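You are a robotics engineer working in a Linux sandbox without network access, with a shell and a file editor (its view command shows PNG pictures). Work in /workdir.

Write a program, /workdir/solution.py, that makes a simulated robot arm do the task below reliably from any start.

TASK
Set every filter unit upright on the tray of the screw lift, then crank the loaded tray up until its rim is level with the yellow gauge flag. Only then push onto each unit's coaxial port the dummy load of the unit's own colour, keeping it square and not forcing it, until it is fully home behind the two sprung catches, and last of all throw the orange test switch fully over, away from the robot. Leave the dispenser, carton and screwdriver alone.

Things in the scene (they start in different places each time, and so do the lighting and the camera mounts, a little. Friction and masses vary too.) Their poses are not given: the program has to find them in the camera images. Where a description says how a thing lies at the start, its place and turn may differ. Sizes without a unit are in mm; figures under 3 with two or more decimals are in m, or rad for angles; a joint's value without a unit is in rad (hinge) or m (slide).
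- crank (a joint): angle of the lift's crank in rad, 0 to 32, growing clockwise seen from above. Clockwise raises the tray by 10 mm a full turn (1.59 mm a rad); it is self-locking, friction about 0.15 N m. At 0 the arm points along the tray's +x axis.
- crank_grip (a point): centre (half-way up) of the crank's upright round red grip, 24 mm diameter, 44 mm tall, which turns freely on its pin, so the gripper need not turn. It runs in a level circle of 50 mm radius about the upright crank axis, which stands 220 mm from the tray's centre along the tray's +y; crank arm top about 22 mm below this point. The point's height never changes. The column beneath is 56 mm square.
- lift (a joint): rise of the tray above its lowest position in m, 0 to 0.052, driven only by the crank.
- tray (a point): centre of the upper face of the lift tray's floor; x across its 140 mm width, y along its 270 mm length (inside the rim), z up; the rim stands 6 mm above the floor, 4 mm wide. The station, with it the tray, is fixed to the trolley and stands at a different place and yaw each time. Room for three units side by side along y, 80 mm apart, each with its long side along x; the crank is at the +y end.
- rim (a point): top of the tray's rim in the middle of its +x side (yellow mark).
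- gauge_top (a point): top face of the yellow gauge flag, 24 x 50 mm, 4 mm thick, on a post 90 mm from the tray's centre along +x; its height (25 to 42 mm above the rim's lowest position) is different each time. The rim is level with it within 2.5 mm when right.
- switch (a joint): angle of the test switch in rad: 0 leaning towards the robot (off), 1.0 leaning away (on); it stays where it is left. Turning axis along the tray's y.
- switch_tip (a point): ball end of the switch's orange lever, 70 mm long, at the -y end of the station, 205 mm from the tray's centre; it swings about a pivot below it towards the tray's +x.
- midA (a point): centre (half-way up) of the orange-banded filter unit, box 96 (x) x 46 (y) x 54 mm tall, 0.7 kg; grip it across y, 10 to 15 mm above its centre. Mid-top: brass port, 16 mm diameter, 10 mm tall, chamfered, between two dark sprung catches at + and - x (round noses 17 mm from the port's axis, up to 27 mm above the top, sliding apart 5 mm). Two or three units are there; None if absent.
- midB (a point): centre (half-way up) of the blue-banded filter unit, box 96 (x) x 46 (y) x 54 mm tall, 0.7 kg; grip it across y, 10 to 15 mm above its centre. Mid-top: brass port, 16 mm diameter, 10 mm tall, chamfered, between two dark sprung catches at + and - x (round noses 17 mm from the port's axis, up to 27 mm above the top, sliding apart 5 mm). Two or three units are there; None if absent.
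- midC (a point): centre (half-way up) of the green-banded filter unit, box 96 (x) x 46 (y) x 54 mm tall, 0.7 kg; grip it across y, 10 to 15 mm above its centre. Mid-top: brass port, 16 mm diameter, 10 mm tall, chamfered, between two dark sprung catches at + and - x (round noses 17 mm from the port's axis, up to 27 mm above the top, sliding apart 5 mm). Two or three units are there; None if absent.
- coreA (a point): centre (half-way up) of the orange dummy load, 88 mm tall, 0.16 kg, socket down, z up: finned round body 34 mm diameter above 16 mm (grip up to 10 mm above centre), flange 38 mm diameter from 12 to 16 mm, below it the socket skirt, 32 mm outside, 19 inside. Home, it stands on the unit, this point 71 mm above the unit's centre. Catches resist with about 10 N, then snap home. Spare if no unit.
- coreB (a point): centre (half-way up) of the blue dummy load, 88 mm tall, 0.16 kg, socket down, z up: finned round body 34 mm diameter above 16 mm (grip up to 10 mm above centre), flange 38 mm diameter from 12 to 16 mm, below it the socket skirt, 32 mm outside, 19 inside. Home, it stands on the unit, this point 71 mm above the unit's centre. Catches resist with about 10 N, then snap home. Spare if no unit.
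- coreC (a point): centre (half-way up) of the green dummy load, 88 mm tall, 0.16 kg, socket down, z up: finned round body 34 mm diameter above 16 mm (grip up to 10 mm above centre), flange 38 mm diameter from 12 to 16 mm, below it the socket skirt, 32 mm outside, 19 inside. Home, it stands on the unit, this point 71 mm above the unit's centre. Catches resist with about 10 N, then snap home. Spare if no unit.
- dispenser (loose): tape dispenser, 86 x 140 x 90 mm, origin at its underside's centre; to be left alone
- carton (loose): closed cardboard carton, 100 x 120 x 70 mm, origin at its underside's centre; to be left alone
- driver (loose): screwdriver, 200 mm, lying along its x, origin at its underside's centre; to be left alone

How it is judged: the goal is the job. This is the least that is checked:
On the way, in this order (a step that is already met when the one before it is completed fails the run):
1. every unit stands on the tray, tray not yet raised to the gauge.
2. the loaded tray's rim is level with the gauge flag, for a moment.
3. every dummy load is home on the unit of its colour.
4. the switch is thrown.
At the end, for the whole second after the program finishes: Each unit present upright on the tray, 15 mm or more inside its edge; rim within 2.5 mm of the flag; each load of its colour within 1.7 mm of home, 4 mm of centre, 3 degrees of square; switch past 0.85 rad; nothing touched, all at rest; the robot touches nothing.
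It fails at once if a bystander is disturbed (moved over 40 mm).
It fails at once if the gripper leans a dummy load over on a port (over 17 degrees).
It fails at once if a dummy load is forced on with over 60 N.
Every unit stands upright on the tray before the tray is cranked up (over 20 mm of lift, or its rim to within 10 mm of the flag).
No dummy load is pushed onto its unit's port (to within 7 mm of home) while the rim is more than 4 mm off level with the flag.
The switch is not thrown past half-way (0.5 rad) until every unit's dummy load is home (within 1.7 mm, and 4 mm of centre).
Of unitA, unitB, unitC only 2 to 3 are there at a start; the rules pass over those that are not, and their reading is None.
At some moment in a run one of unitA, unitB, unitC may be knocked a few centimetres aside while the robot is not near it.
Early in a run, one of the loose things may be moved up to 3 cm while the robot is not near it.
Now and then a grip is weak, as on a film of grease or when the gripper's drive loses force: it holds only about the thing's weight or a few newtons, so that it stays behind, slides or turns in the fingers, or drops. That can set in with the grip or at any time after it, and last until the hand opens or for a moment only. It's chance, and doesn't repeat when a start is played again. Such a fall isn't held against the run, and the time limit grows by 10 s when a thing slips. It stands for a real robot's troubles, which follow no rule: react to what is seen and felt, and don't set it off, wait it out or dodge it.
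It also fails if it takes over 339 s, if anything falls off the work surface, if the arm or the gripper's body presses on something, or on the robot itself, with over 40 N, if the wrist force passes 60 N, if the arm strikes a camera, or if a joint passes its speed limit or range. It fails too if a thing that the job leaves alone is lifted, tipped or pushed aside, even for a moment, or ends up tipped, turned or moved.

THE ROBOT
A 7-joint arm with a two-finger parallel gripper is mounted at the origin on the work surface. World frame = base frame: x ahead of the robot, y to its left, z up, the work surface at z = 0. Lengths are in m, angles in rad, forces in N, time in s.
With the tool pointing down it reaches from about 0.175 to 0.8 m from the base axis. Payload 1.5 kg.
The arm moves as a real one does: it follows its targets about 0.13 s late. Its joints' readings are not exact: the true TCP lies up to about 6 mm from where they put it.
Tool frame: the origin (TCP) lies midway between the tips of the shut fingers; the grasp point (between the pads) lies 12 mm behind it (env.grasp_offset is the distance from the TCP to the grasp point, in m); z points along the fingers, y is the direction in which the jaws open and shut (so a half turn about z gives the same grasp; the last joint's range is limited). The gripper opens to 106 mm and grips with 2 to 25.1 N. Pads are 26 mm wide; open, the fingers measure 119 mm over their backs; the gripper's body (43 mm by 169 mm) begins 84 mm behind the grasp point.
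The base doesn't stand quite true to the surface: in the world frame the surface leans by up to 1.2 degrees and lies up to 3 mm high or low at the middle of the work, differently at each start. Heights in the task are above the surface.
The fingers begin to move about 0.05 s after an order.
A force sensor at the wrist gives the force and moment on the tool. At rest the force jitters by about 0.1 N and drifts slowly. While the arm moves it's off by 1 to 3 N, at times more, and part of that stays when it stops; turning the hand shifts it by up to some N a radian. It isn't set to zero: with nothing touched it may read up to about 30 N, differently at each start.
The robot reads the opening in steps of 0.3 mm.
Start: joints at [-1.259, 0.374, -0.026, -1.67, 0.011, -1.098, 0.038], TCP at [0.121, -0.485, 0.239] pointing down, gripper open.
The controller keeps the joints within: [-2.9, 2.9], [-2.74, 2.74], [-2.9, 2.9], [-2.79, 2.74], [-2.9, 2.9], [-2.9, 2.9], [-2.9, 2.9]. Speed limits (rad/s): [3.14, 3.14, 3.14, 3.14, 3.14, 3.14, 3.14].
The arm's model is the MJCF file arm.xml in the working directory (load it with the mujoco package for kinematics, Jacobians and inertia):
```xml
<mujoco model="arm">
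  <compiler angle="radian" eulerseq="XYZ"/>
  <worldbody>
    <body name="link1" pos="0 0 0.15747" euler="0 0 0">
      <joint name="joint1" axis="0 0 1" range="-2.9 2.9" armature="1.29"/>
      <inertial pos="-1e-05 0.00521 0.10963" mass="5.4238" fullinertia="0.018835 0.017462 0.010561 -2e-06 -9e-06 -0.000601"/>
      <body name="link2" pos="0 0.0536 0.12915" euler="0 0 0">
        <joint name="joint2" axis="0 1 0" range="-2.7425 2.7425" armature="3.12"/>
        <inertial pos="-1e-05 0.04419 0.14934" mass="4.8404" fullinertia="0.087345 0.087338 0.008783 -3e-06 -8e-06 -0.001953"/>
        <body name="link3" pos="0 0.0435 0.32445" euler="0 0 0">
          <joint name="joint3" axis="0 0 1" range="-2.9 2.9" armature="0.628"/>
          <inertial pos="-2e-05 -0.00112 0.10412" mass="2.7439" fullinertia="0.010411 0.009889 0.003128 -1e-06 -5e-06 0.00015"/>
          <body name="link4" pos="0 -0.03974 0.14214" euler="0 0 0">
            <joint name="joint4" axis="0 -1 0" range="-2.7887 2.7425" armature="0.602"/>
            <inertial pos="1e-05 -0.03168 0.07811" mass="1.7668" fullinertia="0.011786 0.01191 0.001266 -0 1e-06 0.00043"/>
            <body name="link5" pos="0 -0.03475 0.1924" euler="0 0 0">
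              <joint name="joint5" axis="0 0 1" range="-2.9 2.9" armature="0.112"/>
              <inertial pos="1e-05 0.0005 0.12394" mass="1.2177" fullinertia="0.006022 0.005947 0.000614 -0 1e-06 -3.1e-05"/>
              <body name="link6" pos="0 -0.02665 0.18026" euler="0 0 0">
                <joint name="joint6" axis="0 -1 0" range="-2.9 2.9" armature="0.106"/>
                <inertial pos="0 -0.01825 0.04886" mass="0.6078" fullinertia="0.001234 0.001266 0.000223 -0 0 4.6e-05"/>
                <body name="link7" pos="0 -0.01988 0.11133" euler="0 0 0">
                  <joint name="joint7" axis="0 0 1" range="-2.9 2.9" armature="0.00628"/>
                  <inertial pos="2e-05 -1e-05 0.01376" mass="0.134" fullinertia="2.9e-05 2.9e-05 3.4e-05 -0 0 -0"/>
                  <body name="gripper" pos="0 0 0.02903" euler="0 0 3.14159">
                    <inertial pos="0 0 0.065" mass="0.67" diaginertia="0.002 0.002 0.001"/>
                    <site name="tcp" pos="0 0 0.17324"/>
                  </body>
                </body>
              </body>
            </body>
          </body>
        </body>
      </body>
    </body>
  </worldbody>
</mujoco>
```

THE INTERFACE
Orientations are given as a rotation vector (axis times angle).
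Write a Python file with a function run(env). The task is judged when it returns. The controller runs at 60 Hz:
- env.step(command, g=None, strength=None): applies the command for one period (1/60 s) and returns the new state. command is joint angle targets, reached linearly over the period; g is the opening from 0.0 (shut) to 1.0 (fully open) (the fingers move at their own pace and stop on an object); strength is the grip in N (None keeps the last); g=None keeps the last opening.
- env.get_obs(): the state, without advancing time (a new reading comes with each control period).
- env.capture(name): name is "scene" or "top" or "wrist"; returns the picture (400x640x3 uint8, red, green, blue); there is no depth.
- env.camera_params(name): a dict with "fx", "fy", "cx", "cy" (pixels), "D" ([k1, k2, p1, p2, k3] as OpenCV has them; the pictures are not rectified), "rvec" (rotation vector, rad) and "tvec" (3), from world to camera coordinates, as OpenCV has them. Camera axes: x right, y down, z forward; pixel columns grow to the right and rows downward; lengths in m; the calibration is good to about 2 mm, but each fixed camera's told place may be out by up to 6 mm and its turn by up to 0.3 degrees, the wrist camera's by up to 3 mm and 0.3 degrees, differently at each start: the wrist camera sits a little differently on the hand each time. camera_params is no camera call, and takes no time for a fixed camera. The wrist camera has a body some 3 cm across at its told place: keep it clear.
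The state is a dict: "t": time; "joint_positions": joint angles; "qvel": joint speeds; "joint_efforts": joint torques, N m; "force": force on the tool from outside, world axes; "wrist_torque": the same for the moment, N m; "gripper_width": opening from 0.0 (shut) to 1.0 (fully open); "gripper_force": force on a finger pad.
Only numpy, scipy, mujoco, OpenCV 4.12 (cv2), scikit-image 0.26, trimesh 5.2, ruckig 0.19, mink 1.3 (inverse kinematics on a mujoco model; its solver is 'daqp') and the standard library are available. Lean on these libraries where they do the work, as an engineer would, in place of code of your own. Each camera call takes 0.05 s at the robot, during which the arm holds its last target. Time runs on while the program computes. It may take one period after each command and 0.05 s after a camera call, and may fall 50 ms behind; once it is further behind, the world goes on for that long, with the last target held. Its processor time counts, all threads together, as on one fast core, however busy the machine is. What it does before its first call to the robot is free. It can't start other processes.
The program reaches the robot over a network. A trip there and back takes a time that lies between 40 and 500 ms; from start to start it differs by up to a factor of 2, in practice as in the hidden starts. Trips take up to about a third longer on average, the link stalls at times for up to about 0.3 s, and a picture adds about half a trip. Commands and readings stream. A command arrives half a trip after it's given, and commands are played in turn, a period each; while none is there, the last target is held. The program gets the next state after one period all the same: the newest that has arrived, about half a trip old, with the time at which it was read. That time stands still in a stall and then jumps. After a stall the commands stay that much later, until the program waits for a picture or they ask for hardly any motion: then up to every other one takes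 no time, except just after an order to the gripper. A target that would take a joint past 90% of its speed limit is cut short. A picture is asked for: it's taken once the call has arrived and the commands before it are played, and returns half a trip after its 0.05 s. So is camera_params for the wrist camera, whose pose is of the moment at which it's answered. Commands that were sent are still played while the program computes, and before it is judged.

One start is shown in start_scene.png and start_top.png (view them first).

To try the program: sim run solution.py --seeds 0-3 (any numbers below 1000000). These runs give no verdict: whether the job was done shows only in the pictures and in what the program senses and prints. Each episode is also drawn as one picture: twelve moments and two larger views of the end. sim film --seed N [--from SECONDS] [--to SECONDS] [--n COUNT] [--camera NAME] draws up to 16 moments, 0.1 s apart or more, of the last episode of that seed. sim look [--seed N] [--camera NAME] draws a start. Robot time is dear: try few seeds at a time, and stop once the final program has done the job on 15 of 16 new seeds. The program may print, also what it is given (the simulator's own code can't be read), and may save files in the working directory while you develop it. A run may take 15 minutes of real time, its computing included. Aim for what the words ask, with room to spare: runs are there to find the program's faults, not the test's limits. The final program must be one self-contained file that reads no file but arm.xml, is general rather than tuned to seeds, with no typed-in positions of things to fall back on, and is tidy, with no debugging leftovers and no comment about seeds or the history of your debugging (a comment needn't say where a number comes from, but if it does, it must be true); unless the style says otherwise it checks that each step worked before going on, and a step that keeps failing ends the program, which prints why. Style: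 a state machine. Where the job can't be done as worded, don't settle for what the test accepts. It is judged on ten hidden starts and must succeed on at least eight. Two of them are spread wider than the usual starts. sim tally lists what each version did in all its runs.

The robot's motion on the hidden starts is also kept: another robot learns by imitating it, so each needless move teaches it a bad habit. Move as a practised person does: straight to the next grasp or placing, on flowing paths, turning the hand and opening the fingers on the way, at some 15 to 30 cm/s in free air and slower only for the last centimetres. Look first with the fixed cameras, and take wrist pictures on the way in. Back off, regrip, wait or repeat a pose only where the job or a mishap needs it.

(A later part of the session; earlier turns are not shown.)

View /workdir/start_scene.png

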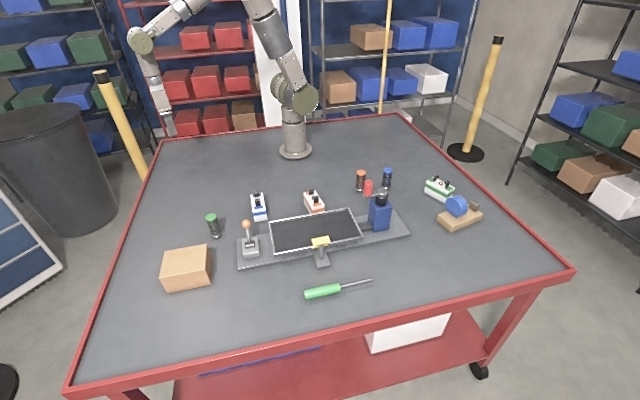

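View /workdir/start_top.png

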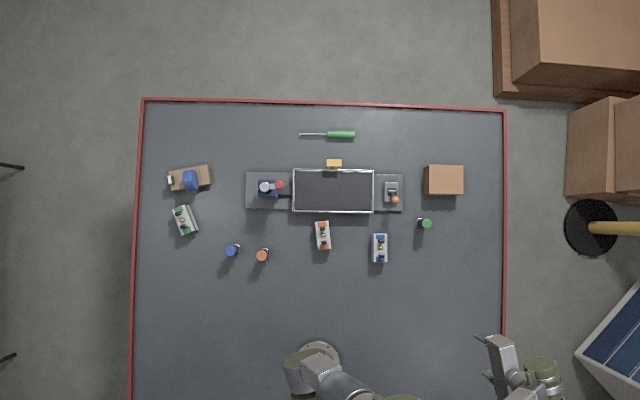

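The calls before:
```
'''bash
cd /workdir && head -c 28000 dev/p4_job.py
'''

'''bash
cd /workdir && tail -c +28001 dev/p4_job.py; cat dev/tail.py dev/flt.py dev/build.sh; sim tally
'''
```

```text


# ---------------------------------------------------------------------------------- the job

UNIT_GRIP, LOAD_GRIP, CRANK_GRIP = 12.5 * MM, 5 * MM, 2 * MM    # grasp point above the thing's centre
FINGER_PLAY = 9 * MM            # between each pad and a thing that is about to be gripped
EDGE_MARGIN = 16 * MM
LEVEL_TOLERANCE = 1.6 * MM
HOME_TOLERANCE = 1.5 * MM       # a load that the catches have not taken stands much higher
# Places along the tray, set towards its -y end so that the hand's body clears the crank's grip.
SLOTS = {2: (-0.055, 0.030), 3: (-0.086, -0.014, 0.058)}
ARM_FLEX = 1.7 * MM
TWIST = 0.3
TRIES = 5
DOWN = np.array([0.0, 0.0, -1.0])

Grasp = namedtuple("Grasp", "pose width opening clearance")


class Job:
    """The state machine. Each state is a method that returns the next one, or None at the end."""

    def __init__(self, env):
        self.arm = Arm(env)
        self.station = None
        self.units, self.loads, self.bystanders = {}, {}, []
        self.slots = {}
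        self.sightings = {}         # where the oblique camera last reported a unit to have strayed to
        self.thing = None           # the thing being dealt with
        self.in_hand = None         # its pose in the hand's frame while it is held
        self.held_width = 0.0
        self.thrown = False
        self.tries = {}

    def run(self):
        state = self.survey
        while state:
            state = state()

    # ---- bookkeeping

    def attempt(self, step):
        self.tries[step] = self.tries.get(step, 0) + 1
        if self.tries[step] > TRIES:
            raise Failure(f"could not {step} in {TRIES} tries")

    @property
    def things(self):
        return [*self.units.values(), *self.loads.values(), *self.bystanders]

    @property
    def held(self):
        return None if self.in_hand is None else self.thing

    def obstacles(self, *without):
        """Everything in the way; the first three are the surface, the station's plate and the tray."""
        surface = block(self.station.base, 2, 2, 0)
        return [surface] + self.station.obstacles() + [t.obstacle() for t in self.things if t not in without]

    def move_unit(self, unit, pose):
        """Record a unit's new pose, and that of the load on it."""
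        unit.pose = pose
        if self.loads[unit.colour].done:
            self.loads[unit.colour].pose = pose @ frame(z=HOME_HEIGHT)

    def well_placed(self, unit):
        """Whether a unit stands well inside the tray, and out of the way of those still to come."""
        complete = all(self.station.over_tray(u.position) and u is not self.held for u in self.units.values())
        in_slot = abs(self.station.local(unit.pose)[1, 3] - self.slots[unit.colour]) < 8 * MM
        return self.slidable(unit) and self.station.edge_margin(unit) > EDGE_MARGIN and (complete or in_slot)

    def slidable(self, unit):
        """Whether a unit stands flat on the tray's floor."""
        return self.station.local(unit.pose)[2, 2] > np.cos(0.04) and self.station.edge_margin(unit) > -2 * MM

    @property
    def load_yaw(self):
        """The hand's yaw for fitting a load: with the jaws in line with the catches, they cannot swing it."""
        return yaw_of(self.station.tray) - np.pi / 2

    # ---- moving

    def hull(self, width):
        return hull_points(width, self.arm.mount[:3, 3], self.held and (self.held, self.in_hand))

    def lost_hold(self):
        return self.in_hand is not None and self.arm.width < self.held_width - 5 * MM

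    def travel(self, goal, opening=None):
        """Move through free air, setting the fingers on the way. Returns False if the held thing is lost."""
        arm = self.arm
        points = self.hull(arm.width if self.held else arm.opening)
        path = route(arm.pose, goal, points, self.obstacles(self.held), steep=bool(self.held))
        return arm.play(path, self.lost_hold, opening)

    def hand_for(self, pose, near_yaw):
        """The hand pose that brings the held thing to a pose."""
        return hand_pose(pose @ np.linalg.inv(self.in_hand), near_yaw)

    def lower_to(self, goal):
        """Set the held thing down. Returns whether it met its support where that was expected."""
        felt = self.arm.press(ease_in(self.arm.pose, raised(goal, -5 * MM), 9 * MM, 0.02), DOWN, 3.5, 10 * MM)
        note('lowered', felt, (self.arm.hand[:3, 3] - goal[:3]) * 1e3)
        return self.arm.pose[2] - goal[2] < 5 * MM

    def let_go(self):
        self.thing.pose = self.arm.hand @ self.in_hand
        self.in_hand = None
        self.arm.release(min(6 * MM, self.room_to_open()), meanwhile=self.track_from_above)

    def room_to_open(self):
        room = clearances(self.arm.pose, self.hull(self.arm.width), self.obstacles(self.thing)[3:]).min()
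        return max(room - 2 * MM, 3 * MM)

    def plan_grasp(self, thing):
        """The grasp that needs least turning among those with room for the hand."""
        onward = self.load_yaw if thing.kind == "load" else yaw_of(self.station.tray)
        if not thing.upright:
            # The jaws close along the axis about which it has to be turned, with the hand leaning half that turn.
            centre = frame(*thing.position + (0, 0, 5 * MM), fall_direction(thing))
            lean = min(np.arccos(thing.pose[2, 2]), np.pi / 2) / 2
            ways = [(frame(yaw=yaw, pitch=np.cos(yaw) * (lean + more)), effort)
                    for yaw in (0, np.pi) for more, effort in ((0, 0), (-0.25, 0.3), (0.25, 0.3), (-lean, 2.0))]
        elif thing.kind == "load":
            centre = thing.pose @ frame(z=LOAD_GRIP, yaw=onward - yaw_of(thing.pose))
            ways = [(frame(yaw=yaw), 0) for yaw in np.arange(24) * np.pi / 12]
        else:
            centre = thing.pose @ frame(z=UNIT_GRIP)
            ways = [(frame(yaw=yaw, pitch=pitch), -pitch) for yaw in (0, np.pi) for pitch in (0, -0.18, -0.35)]
            ways += [(frame(yaw=yaw), 2.0) for yaw in (-np.pi / 2, np.pi / 2)]
        bearing = np.arctan2(thing.position[1], thing.position[0])
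        others, options = self.obstacles(thing)[3:], []
        for (way, effort), play in product(ways, (FINGER_PLAY, 4 * MM)):
            pose = hand_pose(centre @ way, bearing)
            jaws = np.abs(thing.pose[:3, :3].T @ (centre @ way)[:3, 1])
            width = 34 * MM if thing.kind == "load" else 2 * thing.half[np.argmax(jaws)]
            opening = min(width + 2 * play, FULL_OPENING)
            effort += 0.2 * abs(pose[3] - onward) + 0.1 * abs(pose[3] - self.arm.pose[3]) + 0.5 * (play < FINGER_PLAY)
            options.append((effort + 100 * out_of_reach(pose), pose, width, opening))
        best = (np.inf, None)
        for effort, pose, width, opening in sorted(options, key=lambda option: option[0]):
            if effort < best[0]:
                room = clearances(pose, self.hull(opening), others).min()
                best = min(best, (effort + crowding(room), Grasp(pose, width, opening, room)), key=lambda b: b[0])
        return best[1]

    def plan_nudge(self, unit):
        """A push with the fingers' edges that takes a unit back inside the tray.

        Returns the hand's poses at its start and end, the opening, and the room for the hand.
        """
        station = self.station
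        local = station.local(unit.pose)
        corners = moved(local, box(-48, 48, -23, 23, 0, 0))
        axis = int(np.argmin(TRAY_HALF - np.abs(corners[:, :2]).max(axis=0)))
        side, opening = np.sign(local[axis, 3]), (0.018, 0.06)[axis]
        first, last = local[:3, 3].copy(), local[:3, 3].copy()
        first[2] = last[2] = 18 * MM
        first[axis] = side * (np.max(side * corners[:, axis]) + 8 * MM)
        last[axis] = side * (UNIT_HALF[0], TRAY_HALF[1] - 25 * MM)[axis]
        inward = axis * np.pi / 2 + np.pi * (side > 0)
        options = []
        fixtures = station.obstacles()[2:] + [t.obstacle() for t in self.loads.values() if t.colour != unit.colour]
        for edge, lean, aside in product((1, -1), (0.1, 0.25, 0.4), (0, -4 * MM, 4 * MM)):
            fingers = frame(yaw=inward + np.pi * (edge < 0), pitch=-edge * lean) @ frame(-edge * 12 * MM, aside, 12 * MM)
            start, end = (hand_pose(station.tray @ frame(*point) @ fingers, 0) for point in (first, last))
            room = min(clearances(start, self.hull(opening), self.obstacles(unit)[3:]).min(),
                       clearances(end, self.hull(opening), fixtures).min())
            effort = lean + 30 * abs(aside) + 0.1 * abs(start[3] - self.arm.pose[3]) + 100 * out_of_reach(start)
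            options.append((effort + crowding(room), start, end, opening, -1 if effort > 100 else room))
        return min(options, key=lambda option: option[0])[1:]

    # ---- looking

    def track_from_above(self):
        """Follow up things on the surface that have been moved since they were last seen."""
        top = self.arm.look("top")
        for thing in self.things:
            if thing is not self.thing and not thing.done:
                score, shift = top.match([thing.body()], 0.05, 0)
                if score > 0.6 and np.linalg.norm(shift) > 0.014:
                    note('moved', thing, score, shift * 1e3)
                    thing.pose = nudged(thing.pose, [*shift, 0, 0, 0])

    def tray_undisturbed(self):
        """Check with the oblique camera that the units are where they were; follow and mark those that are not."""
        scene, units = self.arm.look("scene"), self.units.values()
        offset = scene.match(self.station.tray_bodies(np.zeros(7)) + [u.body() for u in units], 0.018, 0)[1]
        for unit in units:
            score, shift = scene.match([unit.body(nudged(unit.pose, [*offset, 0, 0, 0]))], 0.065, 0, brightness=0.25)
            note('scene', unit, score, shift * 1e3, offset * 1e3)
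            sighting = unit.position + shift
            reported = np.linalg.norm(sighting - self.sightings.get(unit.colour, np.inf)) < 7 * MM
            if (score < 0.25 or np.linalg.norm(shift) > 9 * MM) and not reported:
                note('strayed', unit, score, shift * 1e3)
                self.sightings[unit.colour] = sighting
                self.move_unit(unit, nudged(unit.pose, [*shift * (score > 0.4), 0, 0, 0]))
                unit.done = False
        return all(unit.done for unit in units)

    def measure_units(self, view):
        """Measure the units on the tray in a wrist picture, and note which are well placed. Returns those seen."""
        units = [u for u in self.units.values() if u is not self.held and self.station.over_tray(u.position)]
        cover, seen = view.cover, []
        for unit in units:
            view.cover = cover + [other.body() for other in units if other is not unit]
            if self.find_near(view, unit, 0.065):
                seen.append(unit)
        for unit in seen:
            unit.done = self.well_placed(unit)
        view.cover = [u.body() for u in units] + cover
        return seen

    def find_near(self, view, thing, reach):
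        """Measure a thing in a wrist picture, within reach of where it was and upright if it was."""
        if thing.upright:
            height, trials = 0.0, [[frame(yaw=yaw_of(thing.pose))], thing.rests(False)]
        else:
            foot = thing.position[2] - np.abs(thing.pose[2, :3]) @ thing.half
            height, trials = foot - self.station.floor(thing.position)[2, 3], [thing.rests(True) + thing.rests(False)]
        for rests in trials:
            score, pose = self.station.search(view, thing, [thing.position], reach, rests, height)
            if score > 0.45 and self.confirm(view, thing, pose):
                return True
        return False

    def confirm(self, view, thing, pose):
        """Adopt a rough pose, refined, if the picture bears it out."""
        standing = pose[2, 2] > 0.99
        for shift, tilt in ((4 * MM, self.station.tilt_doubt if standing else 0.03), (8 * MM, 0.12)):
            refined, support = thing.measure(view, pose, shift, tilt)
            note('confirm', thing, support, (refined[:3, 3] - thing.position) * 1e3, hand_pose(self.station.local(refined), 0) * 1e3, view=(view, [thing.body(refined)]))
            if support > (0.6 if standing else 0.3 if thing.kind == "load" else 0.45):
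                if thing.kind == "unit":
                    self.move_unit(thing, refined)
                thing.pose = refined
                return True
        return False

    def find_anywhere(self, view, thing):
        """The best (score, pose) of a thing, in any position of rest, at a patch of its colour."""
        station, best = self.station, (0.0, None)
        alike = [t for t in self.things if t is not thing and (t.colour == thing.colour or t.colour == "tan")]
        hidden = [cv2.convexHull(np.float32(uv)) for *_, uv in
                  view.silhouettes([t.body() for t in alike] + station.bodies()[1:] + view.cover)]
        for spot in view.blobs(thing.rgb, 0.04, 0.5e-4):
            pixel = view.project(spot)
            if np.hypot(*spot[:2]) > 0.9 or any(cv2.pointPolygonTest(h, pixel, True) > -3 for h in hidden):
                continue
            levels = [(0.0, 0.0)] + [(station.tray[2, 3], h) for h in (0.0, 0.05)]
            for level, height in levels:
                spot = view.on_level(pixel, level + height + 0.04)
                if level and not station.over_tray(spot):
                    continue
                for fallen in (False, True):
                    found = station.search(view, thing, [spot], 0.06, thing.rests(fallen), height)
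                    best = max(best, found, key=lambda f: f[0])
        note('anywhere', thing, best[0], best[1] is not None and hand_pose(best[1], 0), view=best[1] is not None and (view, [thing.body(best[1])]))
        return best

    def measure_held(self, view):
        """Measure how the thing sits between the pads, where it can only slide and swing. Returns whether seen."""
        hand, thing = self.arm.hand, self.thing

        def refine(guess, slide, swing):
            def sitting(x):
                return frame(x[0], x[1], x[2], x[4], x[3], x[5]) @ guess

            result = fit(view, lambda x: [thing.body(hand @ sitting(x))],
                         [slide, 0.5 * MM, slide, swing, 0.005, 0.005], 12)
            return result.support, sitting(result.x)

        support, pose = refine(self.in_hand, 1.5 * MM, 0.008)
        if support < 0.5:
            firm = support
            guesses = [frame(z=slide, pitch=swing) @ self.in_hand for slide in np.arange(-0.048, 0.025, 0.006)
                       for swing in (0, -0.15, 0.15, -0.3, 0.3, -0.5, 0.5, -0.75, 0.75)]
            matches = [(*view.match([thing.body(hand @ g)], 0.008, 1.5 * MM), g) for g in guesses]
            for _, shift, guess in sorted(matches, key=lambda m: -m[0])[:4]:
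                other = refine(frame(x=shift @ hand[:3, 0]) @ guess, 3 * MM, 0.06)
                if other[0] > max(support, firm + 0.2):
                    support, pose = other
        note('held', support, hand_pose(pose, 0) * 1e3, view=(view, [thing.body(hand @ pose)]))
        if support > 0.35:
            self.in_hand = pose
        view.cover.append(thing.body(hand @ self.in_hand))
        return support > 0.35

    # ---- states

    def survey(self):
        """Find everything with the fixed cameras."""
        top, scene = self.arm.look("top"), self.arm.look("scene")
        self.arm.calibrate_camera()
        station = self.station = Station.find(top)
        fixtures = [station.hub[:3, 3], station.pivot[:3, 3], (station.tray @ frame(0.09))[:3, 3]]

        def sightings(thing, min_area):
            """(score, pose) of the thing at each patch of its colour that is not yet accounted for."""
            found = []
            for spot in top.blobs(thing.rgb, 2 * thing.half[2], min_area):
                if (spot[0] > 0 and 0.15 < np.hypot(*spot[:2]) < 1.0
                        and all(np.linalg.norm((spot - f)[:2]) > 0.06 for f in fixtures)
                        and not any(t.covers(spot, 0.004) for t in self.bystanders)):
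                    found.append(station.search(top, thing, [spot], max(thing.half[0], 0.02), thing.rests(False)))
            return [f for f in found if f[0] > 0.4]

        for thing, min_area in ((Thing("carton", "tan", CARTON, (0.05, 0.06, 0.035), np.pi), 5e-3),
                                (Thing("dispenser", "blue", DISPENSER, (0.043, 0.07, 0.045), 2 * np.pi), 1.8e-3),
                                (Thing("screwdriver", "green", DRIVER, (0.1, 0.013, 0.013), 2 * np.pi), 1.5e-3)):
            score, thing.pose = max(sightings(thing, min_area), key=lambda f: f[0], default=(0, None))
            note('survey', thing, score)
            if score > 0.45:
                self.bystanders.append(thing)
        for colour, rgb in COLOURS.items():
            unit = Thing("unit", colour, unit_parts(rgb), UNIT_HALF, np.pi)
            load = Thing("load", colour, load_parts(rgb), LOAD_HALF, 0)
            # A unit's patch resembles a load's cap, so the two are chosen together; the unit may be absent.
            units = sightings(unit, 1e-4) + [(0.5, None)]
            loads = [(score + 0.3 * scene.match([load.body(pose)], 0.012, 0)[0], pose)
                     for score, pose in sightings(load, 3e-4)] + [(0.4, None)]
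            pairs = [(a + b, u, l) for (a, u), (b, l) in product(units, loads)
                     if u is None or l is None or np.linalg.norm((u - l)[:2, 3]) > 0.05]
            _, unit.pose, load.pose = max(pairs, key=lambda pair: pair[0])
            note('survey', colour, np.array([u[0] for u in units]), np.array([u[0] for u in loads]), unit.pose is not None)
            for thing, group in ((unit, self.units), (load, self.loads)):
                if thing.pose is not None:
                    group[colour] = thing
        note('survey', station.angle, view=(top, station.bodies() + [t.body() for t in self.things]))
        if len(self.units) < 2 or not set(self.units) <= set(self.loads):
            self.attempt("find the units and their dummy loads")
            self.units, self.loads, self.bystanders = {}, {}, []
            return self.survey
        in_row = sorted(self.units, key=lambda c: station.local(self.units[c].pose)[1, 3])
        self.slots = dict(zip(in_row, SLOTS[len(in_row)]))
        return self.choose

    def choose(self):
        """Decide what is next."""
        waiting = [unit for unit in self.units.values() if not unit.done]
        if not waiting:
            if abs(self.station.gap) > LEVEL_TOLERANCE:
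                return self.crank
            waiting = [self.loads[c] for c in self.units if not self.loads[c].done]
        if not waiting:
            return self.finish if self.thrown else self.throw_switch
        self.thing = min(waiting, key=lambda t: np.linalg.norm(t.position - self.arm.pose[:3])
                         + (self.plan_grasp(t).clearance < 4 * MM) - 2 * self.station.over_tray(t.position))
        return self.inspect_unit if self.thing.kind == "unit" and self.slidable(self.thing) else self.approach

    def approach(self):
        """Go to just above the thing and measure it."""
        thing = self.thing
        self.attempt(f"pick up {thing}")
        grasp = self.plan_grasp(thing)
        over = raised(grasp.pose, 0.075 if thing.upright else 0.1)
        if not thing.upright:
            over[4:] = 0
        self.travel(self.cleared(over, grasp.opening), grasp.opening)
        if not self.find_near(self.arm.look("wrist"), thing, 0.06):
            return self.search
        return self.choose if thing.kind == "unit" and self.slidable(thing) else self.grip

    def grip(self):
        """Come down over the thing and close the fingers on it."""
        thing, arm = self.thing, self.arm
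        grasp = self.plan_grasp(thing)
        note('grasp', grasp.pose, grasp.clearance)
        if grasp.clearance < 0:
            raise Failure(f"there is no room to grip {thing}")
        arm.opening = grasp.opening
        others = self.obstacles() if thing.upright else self.obstacles(thing)
        if not self.reach_down(grasp.pose, grasp.opening, others[3:], careful=grasp.clearance < 10 * MM or not thing.upright):
            return self.approach
        fitting = thing.kind == "load" and thing.upright
        self.held_width = arm.close(meanwhile=self.tray_undisturbed if fitting else None)
        note('width', self.held_width * 1e3, arm.state["gripper_force"])
        if abs(self.held_width - grasp.width) > 5 * MM:
            arm.release((grasp.opening - self.held_width) / 2)
            return self.approach
        self.in_hand = np.linalg.inv(arm.hand) @ thing.pose
        self.in_hand[1, 3] = 0
        if not thing.upright:
            return self.stand_up
        return self.offer_load if fitting else self.set_unit

    def reach_down(self, goal, opening, obstacles, careful):
        """Bring the empty hand down to a pose, slowly at the end if careful. Returns False if it bumps."""
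        arm, rest = self.arm, self.arm.force
        last = raised(np.zeros(6), -0.04 * careful)
        path = route(arm.pose, goal - last, self.hull(max(opening, arm.opening)), obstacles)
        if careful:
            path = blend(arm.pose, [path - arm.pose, stroke(last, 0.05)], [10])
        if arm.play(path, lambda: arm.force[2] - rest[2] > 12, opening):
            arm.hold(4)
            return True
        arm.play(blend(arm.pose, [stroke(raised(np.zeros(6), 0.05))], []))
        return False

    def cleared(self, pose, opening):
        """The pose, raised as far as is needed for the hand to stand free."""
        poses = np.array([raised(pose, dz) for dz in np.arange(0, 0.15, 0.01)])
        free = clearances(poses, self.hull(opening), self.obstacles(self.held)).min(axis=1) > 8 * MM
        return poses[np.argmax(free)]

    def free_slot(self, unit):
        """The hand pose that puts the held unit in its slot, or as near it as the others allow; and the room there."""
        station, wanted = self.station, self.slots[unit.colour]
        turn = np.pi * (np.cos(yaw_of(self.in_hand) - 0.5) < 0)
        places = np.r_[wanted, np.arange(-0.09, 0.091, 0.004)]
        poses = np.array([self.hand_for(station.tray @ frame(0, y, UNIT_HALF[2], turn), 0) for y in places])
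        room = clearances(poses, self.hull(self.held_width + 6 * MM), self.obstacles(unit)[3:]).min(axis=1)
        best = np.argmin(np.abs(places - wanted) + 20 * np.maximum(6 * MM - room, 0))
        return poses[best], room[best]

    def set_unit(self):
        """Carry the unit over its slot, measure the tray and the unit in the hand, and set it down."""
        arm, station, unit = self.arm, self.station, self.thing
        self.attempt(f"set {unit} on the tray")
        if not self.travel(self.cleared(raised(self.free_slot(unit)[0], 0.04), self.held_width)):
            return self.search
        view = arm.look("wrist")
        if self.lost_hold():
            return self.search
        self.measure_held(view)
        self.measure_units(view)
        if not station.measure_tray(view) and not station.readings:
            return self.put_aside
        goal, room = self.free_slot(unit)
        if room < 0:
            return self.put_aside
        if np.linalg.norm((goal - arm.pose)[:2]) > 0.015 and not self.travel(raised(goal, 0.03)):
            return self.search
        landed = self.lower_to(goal)
        if self.lost_hold():
            return self.search
        if not landed:
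            for other in self.units.values():
                other.done = False
            return self.put_aside
        self.let_go()
        self.slots[unit.colour] = station.local(unit.pose)[1, 3]
        unit.done = self.well_placed(unit)
        note('placed', hand_pose(station.local(unit.pose), 0) * 1e3)
        return self.choose

    def inspect_unit(self):
        """Look at a unit on the tray that seems to have been knocked, and decide how to put it right."""
        arm, station, unit = self.arm, self.station, self.thing
        self.attempt(f"bring {unit} well inside the tray")
        yaw = self.load_yaw if arm.pose[3] < self.load_yaw + np.pi / 4 else yaw_of(station.tray)
        over = hand_pose(frame(*unit.position, yaw) @ frame(-0.02, 0, 0.1), yaw)
        self.travel(self.cleared(over, FULL_OPENING), 0.08)
        view, load = arm.look("wrist"), self.loads[unit.colour]
        if load.done and view.match([load.body()], 0.065, 2.5 * MM)[0] < 0.45:
            load.done, unit.rider, self.thing = False, [], load
            return self.search
        if unit not in self.measure_units(view):
            return self.search
        if unit.done:
            return self.choose
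        lowered = station.gap > 15 * MM and station.lift < 15 * MM
        return self.grip if lowered and self.plan_grasp(unit).clearance > 3 * MM else self.nudge_unit

    def nudge_unit(self):
        """Push a unit back inside the tray with the fingertips, without lifting it."""
        arm, unit = self.arm, self.thing
        start, end, opening, room = self.plan_nudge(unit)
        note('nudge', start, end, room * 1e3)
        if room < 2 * MM:
            print(f"There is no room to push {unit} back; it stays near the tray's edge.")
            unit.done = True
            return self.choose
        if self.reach_down(start, opening, self.obstacles()[3:], careful=True):
            push = end - start
            direction = push[:3] / np.linalg.norm(push[:3])
            felt = arm.press(blend(start, [stroke(push + np.r_[1.5 * MM * direction, 0, 0, 0], 0.04)], []), direction, BUMP, 0)
            note('nudged', felt)
            shift = direction * max((arm.pose - start)[:3] @ direction - 8 * MM, 0)
            self.move_unit(unit, nudged(unit.pose, [*shift, 0, 0, 0]))
            arm.play(blend(arm.pose, [stroke(np.r_[-8 * MM * direction, 0, 0, 0])], []))
        return self.inspect_unit

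    def stand_up(self):
        """Turn a fallen thing towards upright and set it on the surface, to be picked up afresh."""
        thing = self.thing
        tilt, towards = np.arccos(thing.pose[2, 2]), frame(yaw=fall_direction(thing))
        turn = towards @ frame(pitch=-tilt if tilt < 2.2 else np.pi / 2 - tilt) @ towards.T
        if (turn @ self.arm.hand)[2, 2] > np.cos(1.08):
            self.set_aside(turn @ thing.pose, np.arange(-6, 7) * np.pi / 6)
        else:
            # The hand would end up too flat: first lay the thing crosswise to the arm, where there is room.
            crosswise = np.arctan2(thing.position[1], thing.position[0]) - fall_direction(thing)
            self.set_aside(thing.pose, wrap(crosswise + np.array([-1.2, 1.2])))
        return self.search if self.held else self.approach

    def put_aside(self):
        """Stand the held thing on the surface, so that something else can be seen to first."""
        self.set_aside(frame(yaw=yaw_of(self.arm.hand @ self.in_hand)), (0.0, -0.5, 0.5))
        return self.search if self.held else self.choose

    def set_aside(self, attitude, turns):
        """Set the held thing down at a free place nearby, in an attitude turned about the vertical by one of
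        `turns`. It still counts as held if it is lost on the way."""
        arm, thing, station = self.arm, self.thing, self.station
        attitude = nudged(attitude, [*-attitude[:3, 3], 0, 0, 0])
        height = np.abs(attitude[2, :3]) @ thing.half
        offsets = product(np.arange(-0.3, 0.2, 0.04), np.arange(-0.24, 0.25, 0.04), (0,))
        spots = np.array([station.floor(p)[:3, 3] + (0, 0, height) for p in arm.pose[:3] + list(offsets)
                          if 0.42 < np.hypot(*p[:2]) < 0.68 and not station.over_tray(p)])
        poses = np.vstack([self.hand_for(frame(yaw=turn) @ attitude, arm.pose[3] + turn) + np.c_[spots, 0 * spots]
                           for turn in turns])
        room = clearances(poses, self.hull(self.held_width + 12 * MM), self.obstacles(thing)[1:]).min(axis=1)
```

```text
       costs = np.linalg.norm((poses - arm.pose) * (1, 1, 0, 0.05, 0, 0), axis=1) + 10 * np.maximum(0.04 - room, 0)
        for goal in poses[np.argsort(costs)]:
            if not any(out_of_reach(pose) for pose in np.linspace(goal, arm.pose, 8, endpoint=False)):
                break
        else:
            raise Failure(f"there is nowhere to put {thing} down")
        if self.travel(raised(goal, 0.03)):
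            self.lower_to(goal)
            if not self.lost_hold():
                self.let_go()

    def search(self):
        """Find a thing that has slipped from the fingers or is not where it was."""
        arm, thing, station = self.arm, self.thing, self.station
        self.attempt(f"find {thing}")
        print(f"Looking for {thing}.")
        self.in_hand = None
        bearing = np.arctan2(arm.pose[1], arm.pose[0])
        over = np.r_[arm.pose[:2], max(arm.pose[2], 0.2 + station.floor(arm.pose[:3])[2, 3]), arm.pose[3], 0, 0]
        arm.play(blend(arm.pose, [stroke(self.cleared(over, FULL_OPENING) - arm.pose)], []), opening=FULL_OPENING)
        arm.hold(20)
        view = arm.look("wrist")
        score, pose = self.find_anywhere(view, thing)
        if score < 0.5 or not self.confirm(view, thing, pose):
            # Swing the arm out of the overhead camera's way.
            aside = bearing - np.copysign(0.9, bearing)
            self.travel(np.array([0.3 * np.cos(aside), 0.3 * np.sin(aside), 0.28, aside, 0, 0]))
            arm.hold(10)
            score, pose = self.find_anywhere(arm.look("top"), thing)
            if score < 0.45:
                return self.search
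            thing.pose = pose
        return self.approach

    def crank(self):
        """Measure the crank on the way in, grip it, and turn it until the gap is closed."""
        arm, station = self.arm, self.station
        self.attempt("crank the rim level with the flag")
        if not station.readings:
            return self.read_gauge
        hub = station.hub
        yaw = np.arctan2(hub[1, 3], hub[0, 3])
        pitch = -np.clip((np.hypot(*hub[:2, 3]) - 0.67) / 0.3, 0, 0.4)

        def grip(angle):
            return np.r_[(hub @ frame(yaw=-angle) @ frame(CRANK_RADIUS, 0, CRANK_GRIP))[:3, 3], yaw, pitch, 0]

        def bodies(x):
            return [Body(COLUMN, nudged(hub, x)), Body(CRANK, nudged(hub, x) @ frame(yaw=-angle - x[6]))]

        over = grip(station.angle)
        over[:2] = (over[:2] + hub[:2, 3]) / 2 - 0.02 * np.array([np.cos(yaw), np.sin(yaw)])
        self.travel(raised(over, 0.06), 24 * MM + 2 * FINGER_PLAY)
        if not self.tray_undisturbed():
            return self.choose
        view = arm.look("wrist")
        matches = []
        for angle in station.angle + np.arange(-2.0, 0.7, 0.1):
            matches.append((*view.match(bodies(np.zeros(7)), 0.015, 2 * MM), angle))
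        _, shift, angle = max(matches, key=lambda m: m[0])
        hub = nudged(hub, [*shift, 0, 0, 0])
        result = fit(view, bodies, [0.003, 0.003, 0.005, 0.001, 0.001, 0.005, 0.06], 14)
        note('crank', result.support, angle + result.x[6] - station.angle, (nudged(hub, result.x) - station.hub)[:3, 3] * 1e3, view=(view, bodies(result.x)))
        if result.support < 0.45:
            return self.crank
        hub = nudged(hub, result.x)
        self.turned_to(angle + result.x[6])
        self.travel(grip(station.angle))
        arm.hold(4)
        if abs(arm.close() - 24 * MM) < 3 * MM:
            turn = station.gap / LIFT_PER_RAD
            angles = station.angle + turn * ramp(turn * CRANK_RADIUS, 0.17, 0.4)
            path, rest, first = np.array([grip(a) for a in angles]), arm.force, arm.periods
            whole = arm.play(path, lambda: abs(arm.width - 24 * MM) > 5 * MM or np.linalg.norm(arm.force - rest) > 30)
            played = len(path) if whole else max(arm.periods - first - 30, 1)
            note('cranked', whole, station.gap * 1e3)
            self.turned_to(angles[played - 1])
            arm.hold(8)
            if not whole:
                print("The crank slipped from the fingers.")
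                arm.release((24 * MM - arm.width) / 2 + FINGER_PLAY)
                return self.crank
        arm.release((24 * MM - arm.width) / 2 + FINGER_PLAY, meanwhile=self.track_from_above)
        return self.choose

    def turned_to(self, angle):
        """Record the crank's new angle, and the rise of all that is on the tray."""
        rise = self.station.turn_to(angle) * self.station.tray[:3, 2]
        for unit in self.units.values():
            self.move_unit(unit, nudged(unit.pose, [*rise, 0, 0, 0]))

    def read_gauge(self):
        """Take a picture of rim and flag, if none taken on the way has shown the gap."""
        self.attempt("see the gauge flag")
        self.travel(hand_pose(self.station.tray @ frame(0.01, -0.06, 0.13), 0))
        view = self.arm.look("wrist")
        view.cover[:0] = [u.body() for u in self.units.values()]
        self.station.measure_tray(view)
        return self.choose if self.station.readings else self.read_gauge

    def seat(self):
        """The hand pose at which the held load is home on its unit."""
        home = self.units[self.thing.colour].pose @ frame(z=HOME_HEIGHT)
        return self.hand_for(home @ frame(yaw=self.load_yaw + yaw_of(self.in_hand) - yaw_of(home)), self.load_yaw)

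    def offer_load(self):
        """Carry the load to just short of its port; measure it, the unit and the gauge."""
        arm, station, load = self.arm, self.station, self.thing
        unit = self.units[load.colour]
        self.attempt(f"bring {load} to its port")
        if not self.travel(self.seat() + np.r_[station.tray[:3, :3] @ (-0.06, 0, 0.055), 0, 0, 0]):
            return self.search
        view = arm.look("wrist", settle=12)
        if self.lost_hold():
            return self.search
        if not self.measure_held(view) or self.in_hand[2, 2] < np.cos(0.35):
            return self.put_aside
        if unit not in self.measure_units(view) or not self.slidable(unit):
            unit.done = False
            return self.put_aside
        if not any(t.done for t in self.loads.values()):
            station.measure_tray(view)
            if abs(station.gap) > LEVEL_TOLERANCE:
                return self.put_aside
        return self.push_load

    def push_load(self):
        """Lower the load between the catches, push it home, and check its height there."""
        arm, load = self.arm, self.thing
        unit = self.units[load.colour]
        self.attempt(f"push {load} home")
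        goal, up = self.seat(), np.r_[unit.pose[:3, 2], 0, 0, 0]
        twist = np.array([0, 0, 0, TWIST, 0, 0])
        height = min((arm.pose - goal) @ up, 0.038)
        slow = min(height, 0.017)
        above = goal + height * up - twist / 2
        across = route(arm.pose, above, self.hull(arm.width), self.obstacles(load, unit)) - arm.pose
        # A slight twist keeps the flange sliding on the catches, so that it does not lock on them.
        strokes = [across, stroke((slow - height) * up, 0.07), stroke(twist - (slow + 4 * MM) * up, 0.06)]
        path = blend(arm.pose, strokes, [12, 8])
        # Pushed back by the catches, the arm flexes outwards; the path leans inwards by as much.
        loaded = np.interp((path - goal) @ up, [7 * MM, 14 * MM], [1, 0])
        path[:, :2] -= ARM_FLEX * loaded[:, None] * goal[:2] / np.linalg.norm(goal[:2])
        felt = arm.press(path, -up[:3], 9.0, 5.5 * MM, bump=30.0)
        view = arm.look("wrist")
        if self.lost_hold():
            return self.search
        before = self.in_hand
        self.measure_held(view)
        proud = (np.linalg.inv(unit.pose) @ arm.hand @ self.in_hand)[2, 3] - HOME_HEIGHT
        note('pushed', felt, (arm.hand[:3, 3] - goal[:3]) * 1e3, 'proud', proud * 1e3)
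        if proud < HOME_TOLERANCE:
            self.let_go()
            load.done = True
            unit.rider = [Part(part.corners + (0, 0, HOME_HEIGHT), part.rgb, False) for part in load.parts]
            self.move_unit(unit, unit.pose)
            self.thing = unit
            return self.choose if unit.done else self.nudge_unit
        if (self.in_hand - before)[2, 3] > 2 * MM:
            print(f"The grip on {load} slipped.")
            return self.regrip_load
        return self.offer_load

    def regrip_load(self):
        """Take a fresh grip on a load that stands on its catches, opening too little for it to topple."""
        arm = self.arm
        pose = arm.hand @ self.in_hand
        arm.release(3 * MM)
        arm.play(blend(arm.pose, [stroke(raised(np.zeros(6), pose[2, 3] + LOAD_GRIP - arm.pose[2]))], []))
        arm.hold(8)
        arm.close()
        view = arm.look("wrist")
        if self.lost_hold():
            return self.search
        self.in_hand = np.linalg.inv(arm.hand) @ pose
        self.measure_held(view)
        return self.push_load if self.in_hand[2, 2] > np.cos(0.1) else self.offer_load

    def throw_switch(self):
        """Push the lever over with the back of the shut fingers, following its arc, and check its lean."""
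        arm, pivot = self.arm, self.station.pivot
        self.attempt("throw the switch")

        def behind(lean):
            """The hand pose at which a finger's back touches the ball."""
            point = frame(LEVER * np.sin(lean) - BALL_RADIUS - FINGER, 0, LEVER * np.cos(lean) + 3 * MM)
            return np.r_[(pivot @ point)[:3, 3], self.load_yaw, 0, 0]

        def lever(x, lean):
            return [Body(SWITCH_LEVER, nudged(pivot, [*x[:3], 0, 0, 0]) @ frame(pitch=lean + x[3]))]

        def sighted_lean(view):
            leans = np.linspace(LEAN_OFF, LEAN_ON, 11)
            return max((view.match(lever(np.zeros(4), a), 0.008, MM)[0], a) for a in leans)[1]

        back = -np.r_[pivot[:3, 0], 0, 0, 0]
        self.travel(raised(behind(LEAN_OFF), 0.045) + 0.02 * back, 0.0)
        if not self.tray_undisturbed():
            return self.choose
        view = arm.look("wrist")
        lean = sighted_lean(view)
        result = fit(view, lambda x: lever(x, lean), [0.0007, 0.003, 0.003, 0.08], 16)
        note('switch', result.support, lean + result.x[3], (nudged(pivot, np.r_[result.x[:3], 0, 0, 0]) - self.station.pivot)[:3, 3] * 1e3, view=(view, lever(result.x, lean)))
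        if result.support < 0.5:
            return self.throw_switch
        pivot = nudged(pivot, [*result.x[:3], 0, 0, 0])
        first, last = LEAN_OFF - 0.12, LEAN_ON - 0.06
        arc = np.array([behind(a) for a in first + (last - first) * ramp(LEVER * (last - first), 0.1)])
        strokes = [stroke(arc[0] - arm.pose), arc - arc[0], stroke(behind(LEAN_ON + 0.15) - arc[-1], 0.025)]
        felt = arm.press(blend(arm.pose, strokes, [10, 8]), -back[:3], 6.0, 0.018)
        note('thrown', felt, (arm.hand[:3, 3] - behind(LEAN_ON)[:3]) * 1e3)
        arm.play(blend(arm.pose, [stroke(0.02 * back), stroke(raised(np.zeros(6), 0.05))], [24]))
        view = arm.look("wrist")
        lean = sighted_lean(view)
        result = fit(view, lambda x: lever(x, lean), [0.001, 0.001, 0.002, 0.08], 10)
        note('lever', result.support, lean + result.x[3], view=(view, lever(result.x, lean)))
        self.thrown = result.support > 0.5 and lean + result.x[3] > LEAN_ON - 0.08
        return self.choose

    def finish(self):
        """A last look at the tray."""
        if not self.tray_undisturbed():
            return self.choose
        print("Done.")
        return None


def crowding(room):
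    """The price of working with little room around the hand."""
    return 40 * max(15 * MM - room, 0) + 400 * max(4 * MM - room, 0)


def fall_direction(thing):
    """The bearing towards which a fallen thing's top points; along its length if it is upside down."""
    axis = thing.pose[:3, 2] if thing.pose[2, 2] > -0.8 else thing.pose[:3, 0]
    return np.arctan2(axis[1], axis[0])


def run(env):
    cv2.setNumThreads(1)
    try:
        Job(env).run()
    except Failure as failure:
        print(f"Stopped: {failure}.")


import pickle as _pk, time as _tm, os as _os, traceback as _tb
np.set_printoptions(precision=2, suppress=True, linewidth=200)
_F = {}
_L = []; _T = [0.0]; _V = []
def note(*a, view=None):
    if a[0] != 'survey': print('%5.1f' % _T[0], *[('%.3f' % x if isinstance(x, float) else x) for x in a])
    if view: _V.append((_T[0], a[0], view[0], list(view[0].cover), view[1]))
class _Env:
    def __init__(s, e): s.e = e; s.grasp_offset = e.grasp_offset
    def _c(s, n, *a):
        r = getattr(s.e, n)(*a); _L.append((n, a, r))
        if n in ('step', 'get_obs'): _T[0] = r['t']
        return r
    n = 0; g = 1; k = 0
    def step(s, q, g, f):
        if g == 0 and s.g > 0: s.n += 1; s.k = 0
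        s.g = g; s.k += 1
        for n, k0, k1, gg, ff in _F.get('%08d' % (abs(_L[0][2]['force'][0]) * 1e6), ()):
            if s.n == n and g == 0 and k0 <= s.k < k1:
                if s.k == k0: note('FAULT', gg, ff)
                g, f = gg, ff
        return s._c('step', q, g, f)
    def get_obs(s): return s._c('get_obs')
    def capture(s, n): return s._c('capture', n)
    def camera_params(s, n): return s._c('camera_params', n)
_run = run
def run(env):
    try: _run(_Env(env))
    except Exception: print(_tb.format_exc()[-1200:])
    finally:
      if not hasattr(env, 'replay'):
        key = '%08d' % (abs(_L[0][2]['force'][0]) * 1e6)
        print('log', key); _pk.dump(_L, open('data/run_%s.pkl' % key, 'wb'))
        G = [(r['t'], r['gripper_force'], r['gripper_width'] * 106) for n, a, r in _L if n == 'step' and a[1] == 0]
        W = [b for a, b in zip(G, G[1:]) if a[1] > 20 and b[1] <= 20 and b[0] - a[0] < .5]
        if W: print('weak', np.array(W))
import sys,re
for l in sys.stdin:
    l=l.rstrip();w=l.split()
    if len(w)>2 and re.match(r'[\d.]+$',w[0]):
        n=[float(x) for x in re.findall(r'-?\d+\.\d*',l)][1:];k=w[1]
        if k=='confirm' and n[0]>.68 or k=='held' and n[0]>.62 and abs(n[1])<4 or k in('width','placed','scene') or k=='pads' and n[3]>.45: continue
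        if k=='grasp' and float(w[-1])>.012 or k=='lowered' and n[0]<10 and abs(n[3])<2.5 or k=='switch' and n[0]>.8: continue
        if k=='tray': l='  %s tray %.2f gap %.2f sd %.2f'%(w[0],n[0],n[7],n[-1])
    if 'drawn' in l or 'printed' in l: continue
    print(l.replace('(forces smoothed over 0.04 s; joint_speed as a share of its limit)','').strip()[:170])
cd /workdir; cat dev/p1_vision.py dev/p2_world.py dev/p3_arm.py dev/p4_job.py > dev/full.py; cat dev/full.py dev/tail.py > dev/try.py
grep -v '^ *note(' dev/full.py > solution.py
version 1, dev/cap0.py: 8 runs, on seeds 0-7; peak wrist force 0 N, highest fall 0 mm, largest shift of a thing to be left alone 0 mm
version 2, dev/cap1.py: 1 runs, on seeds 0; peak wrist force 4 N, highest fall 0 mm, largest shift of a thing to be left alone 0 mm
version 3, dev/try.py: 1 runs, on seeds 0; peak wrist force 18 N, highest fall 0 mm, largest shift of a thing to be left alone 0 mm
version 4, dev/try.py: 3 runs, on seeds 0-2; peak wrist force 22 N, highest fall 1 mm, largest shift of a thing to be left alone 0 mm
version 5, dev/try.py: 4 runs, on seeds 0-1,3-4; peak wrist force 61 N, highest fall 1 mm, largest shift of a thing to be left alone 0 mm
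version 6, dev/try.py: 3 runs, on seeds 0-1,3; peak wrist force 26 N, highest fall 109 mm, largest shift of a thing to be left alone 0 mm
version 7, dev/fault.py: 3 runs, on seeds 0-1,3; peak wrist force 14 N, highest fall 112 mm, largest shift of a thing to be left alone 0 mm
version 8, dev/try.py: 6 runs, on seeds 5-10; peak wrist force 18 N, highest fall 1 mm, largest shift of a thing to be left alone 0 mm
The program as it stands hasn't run.
```

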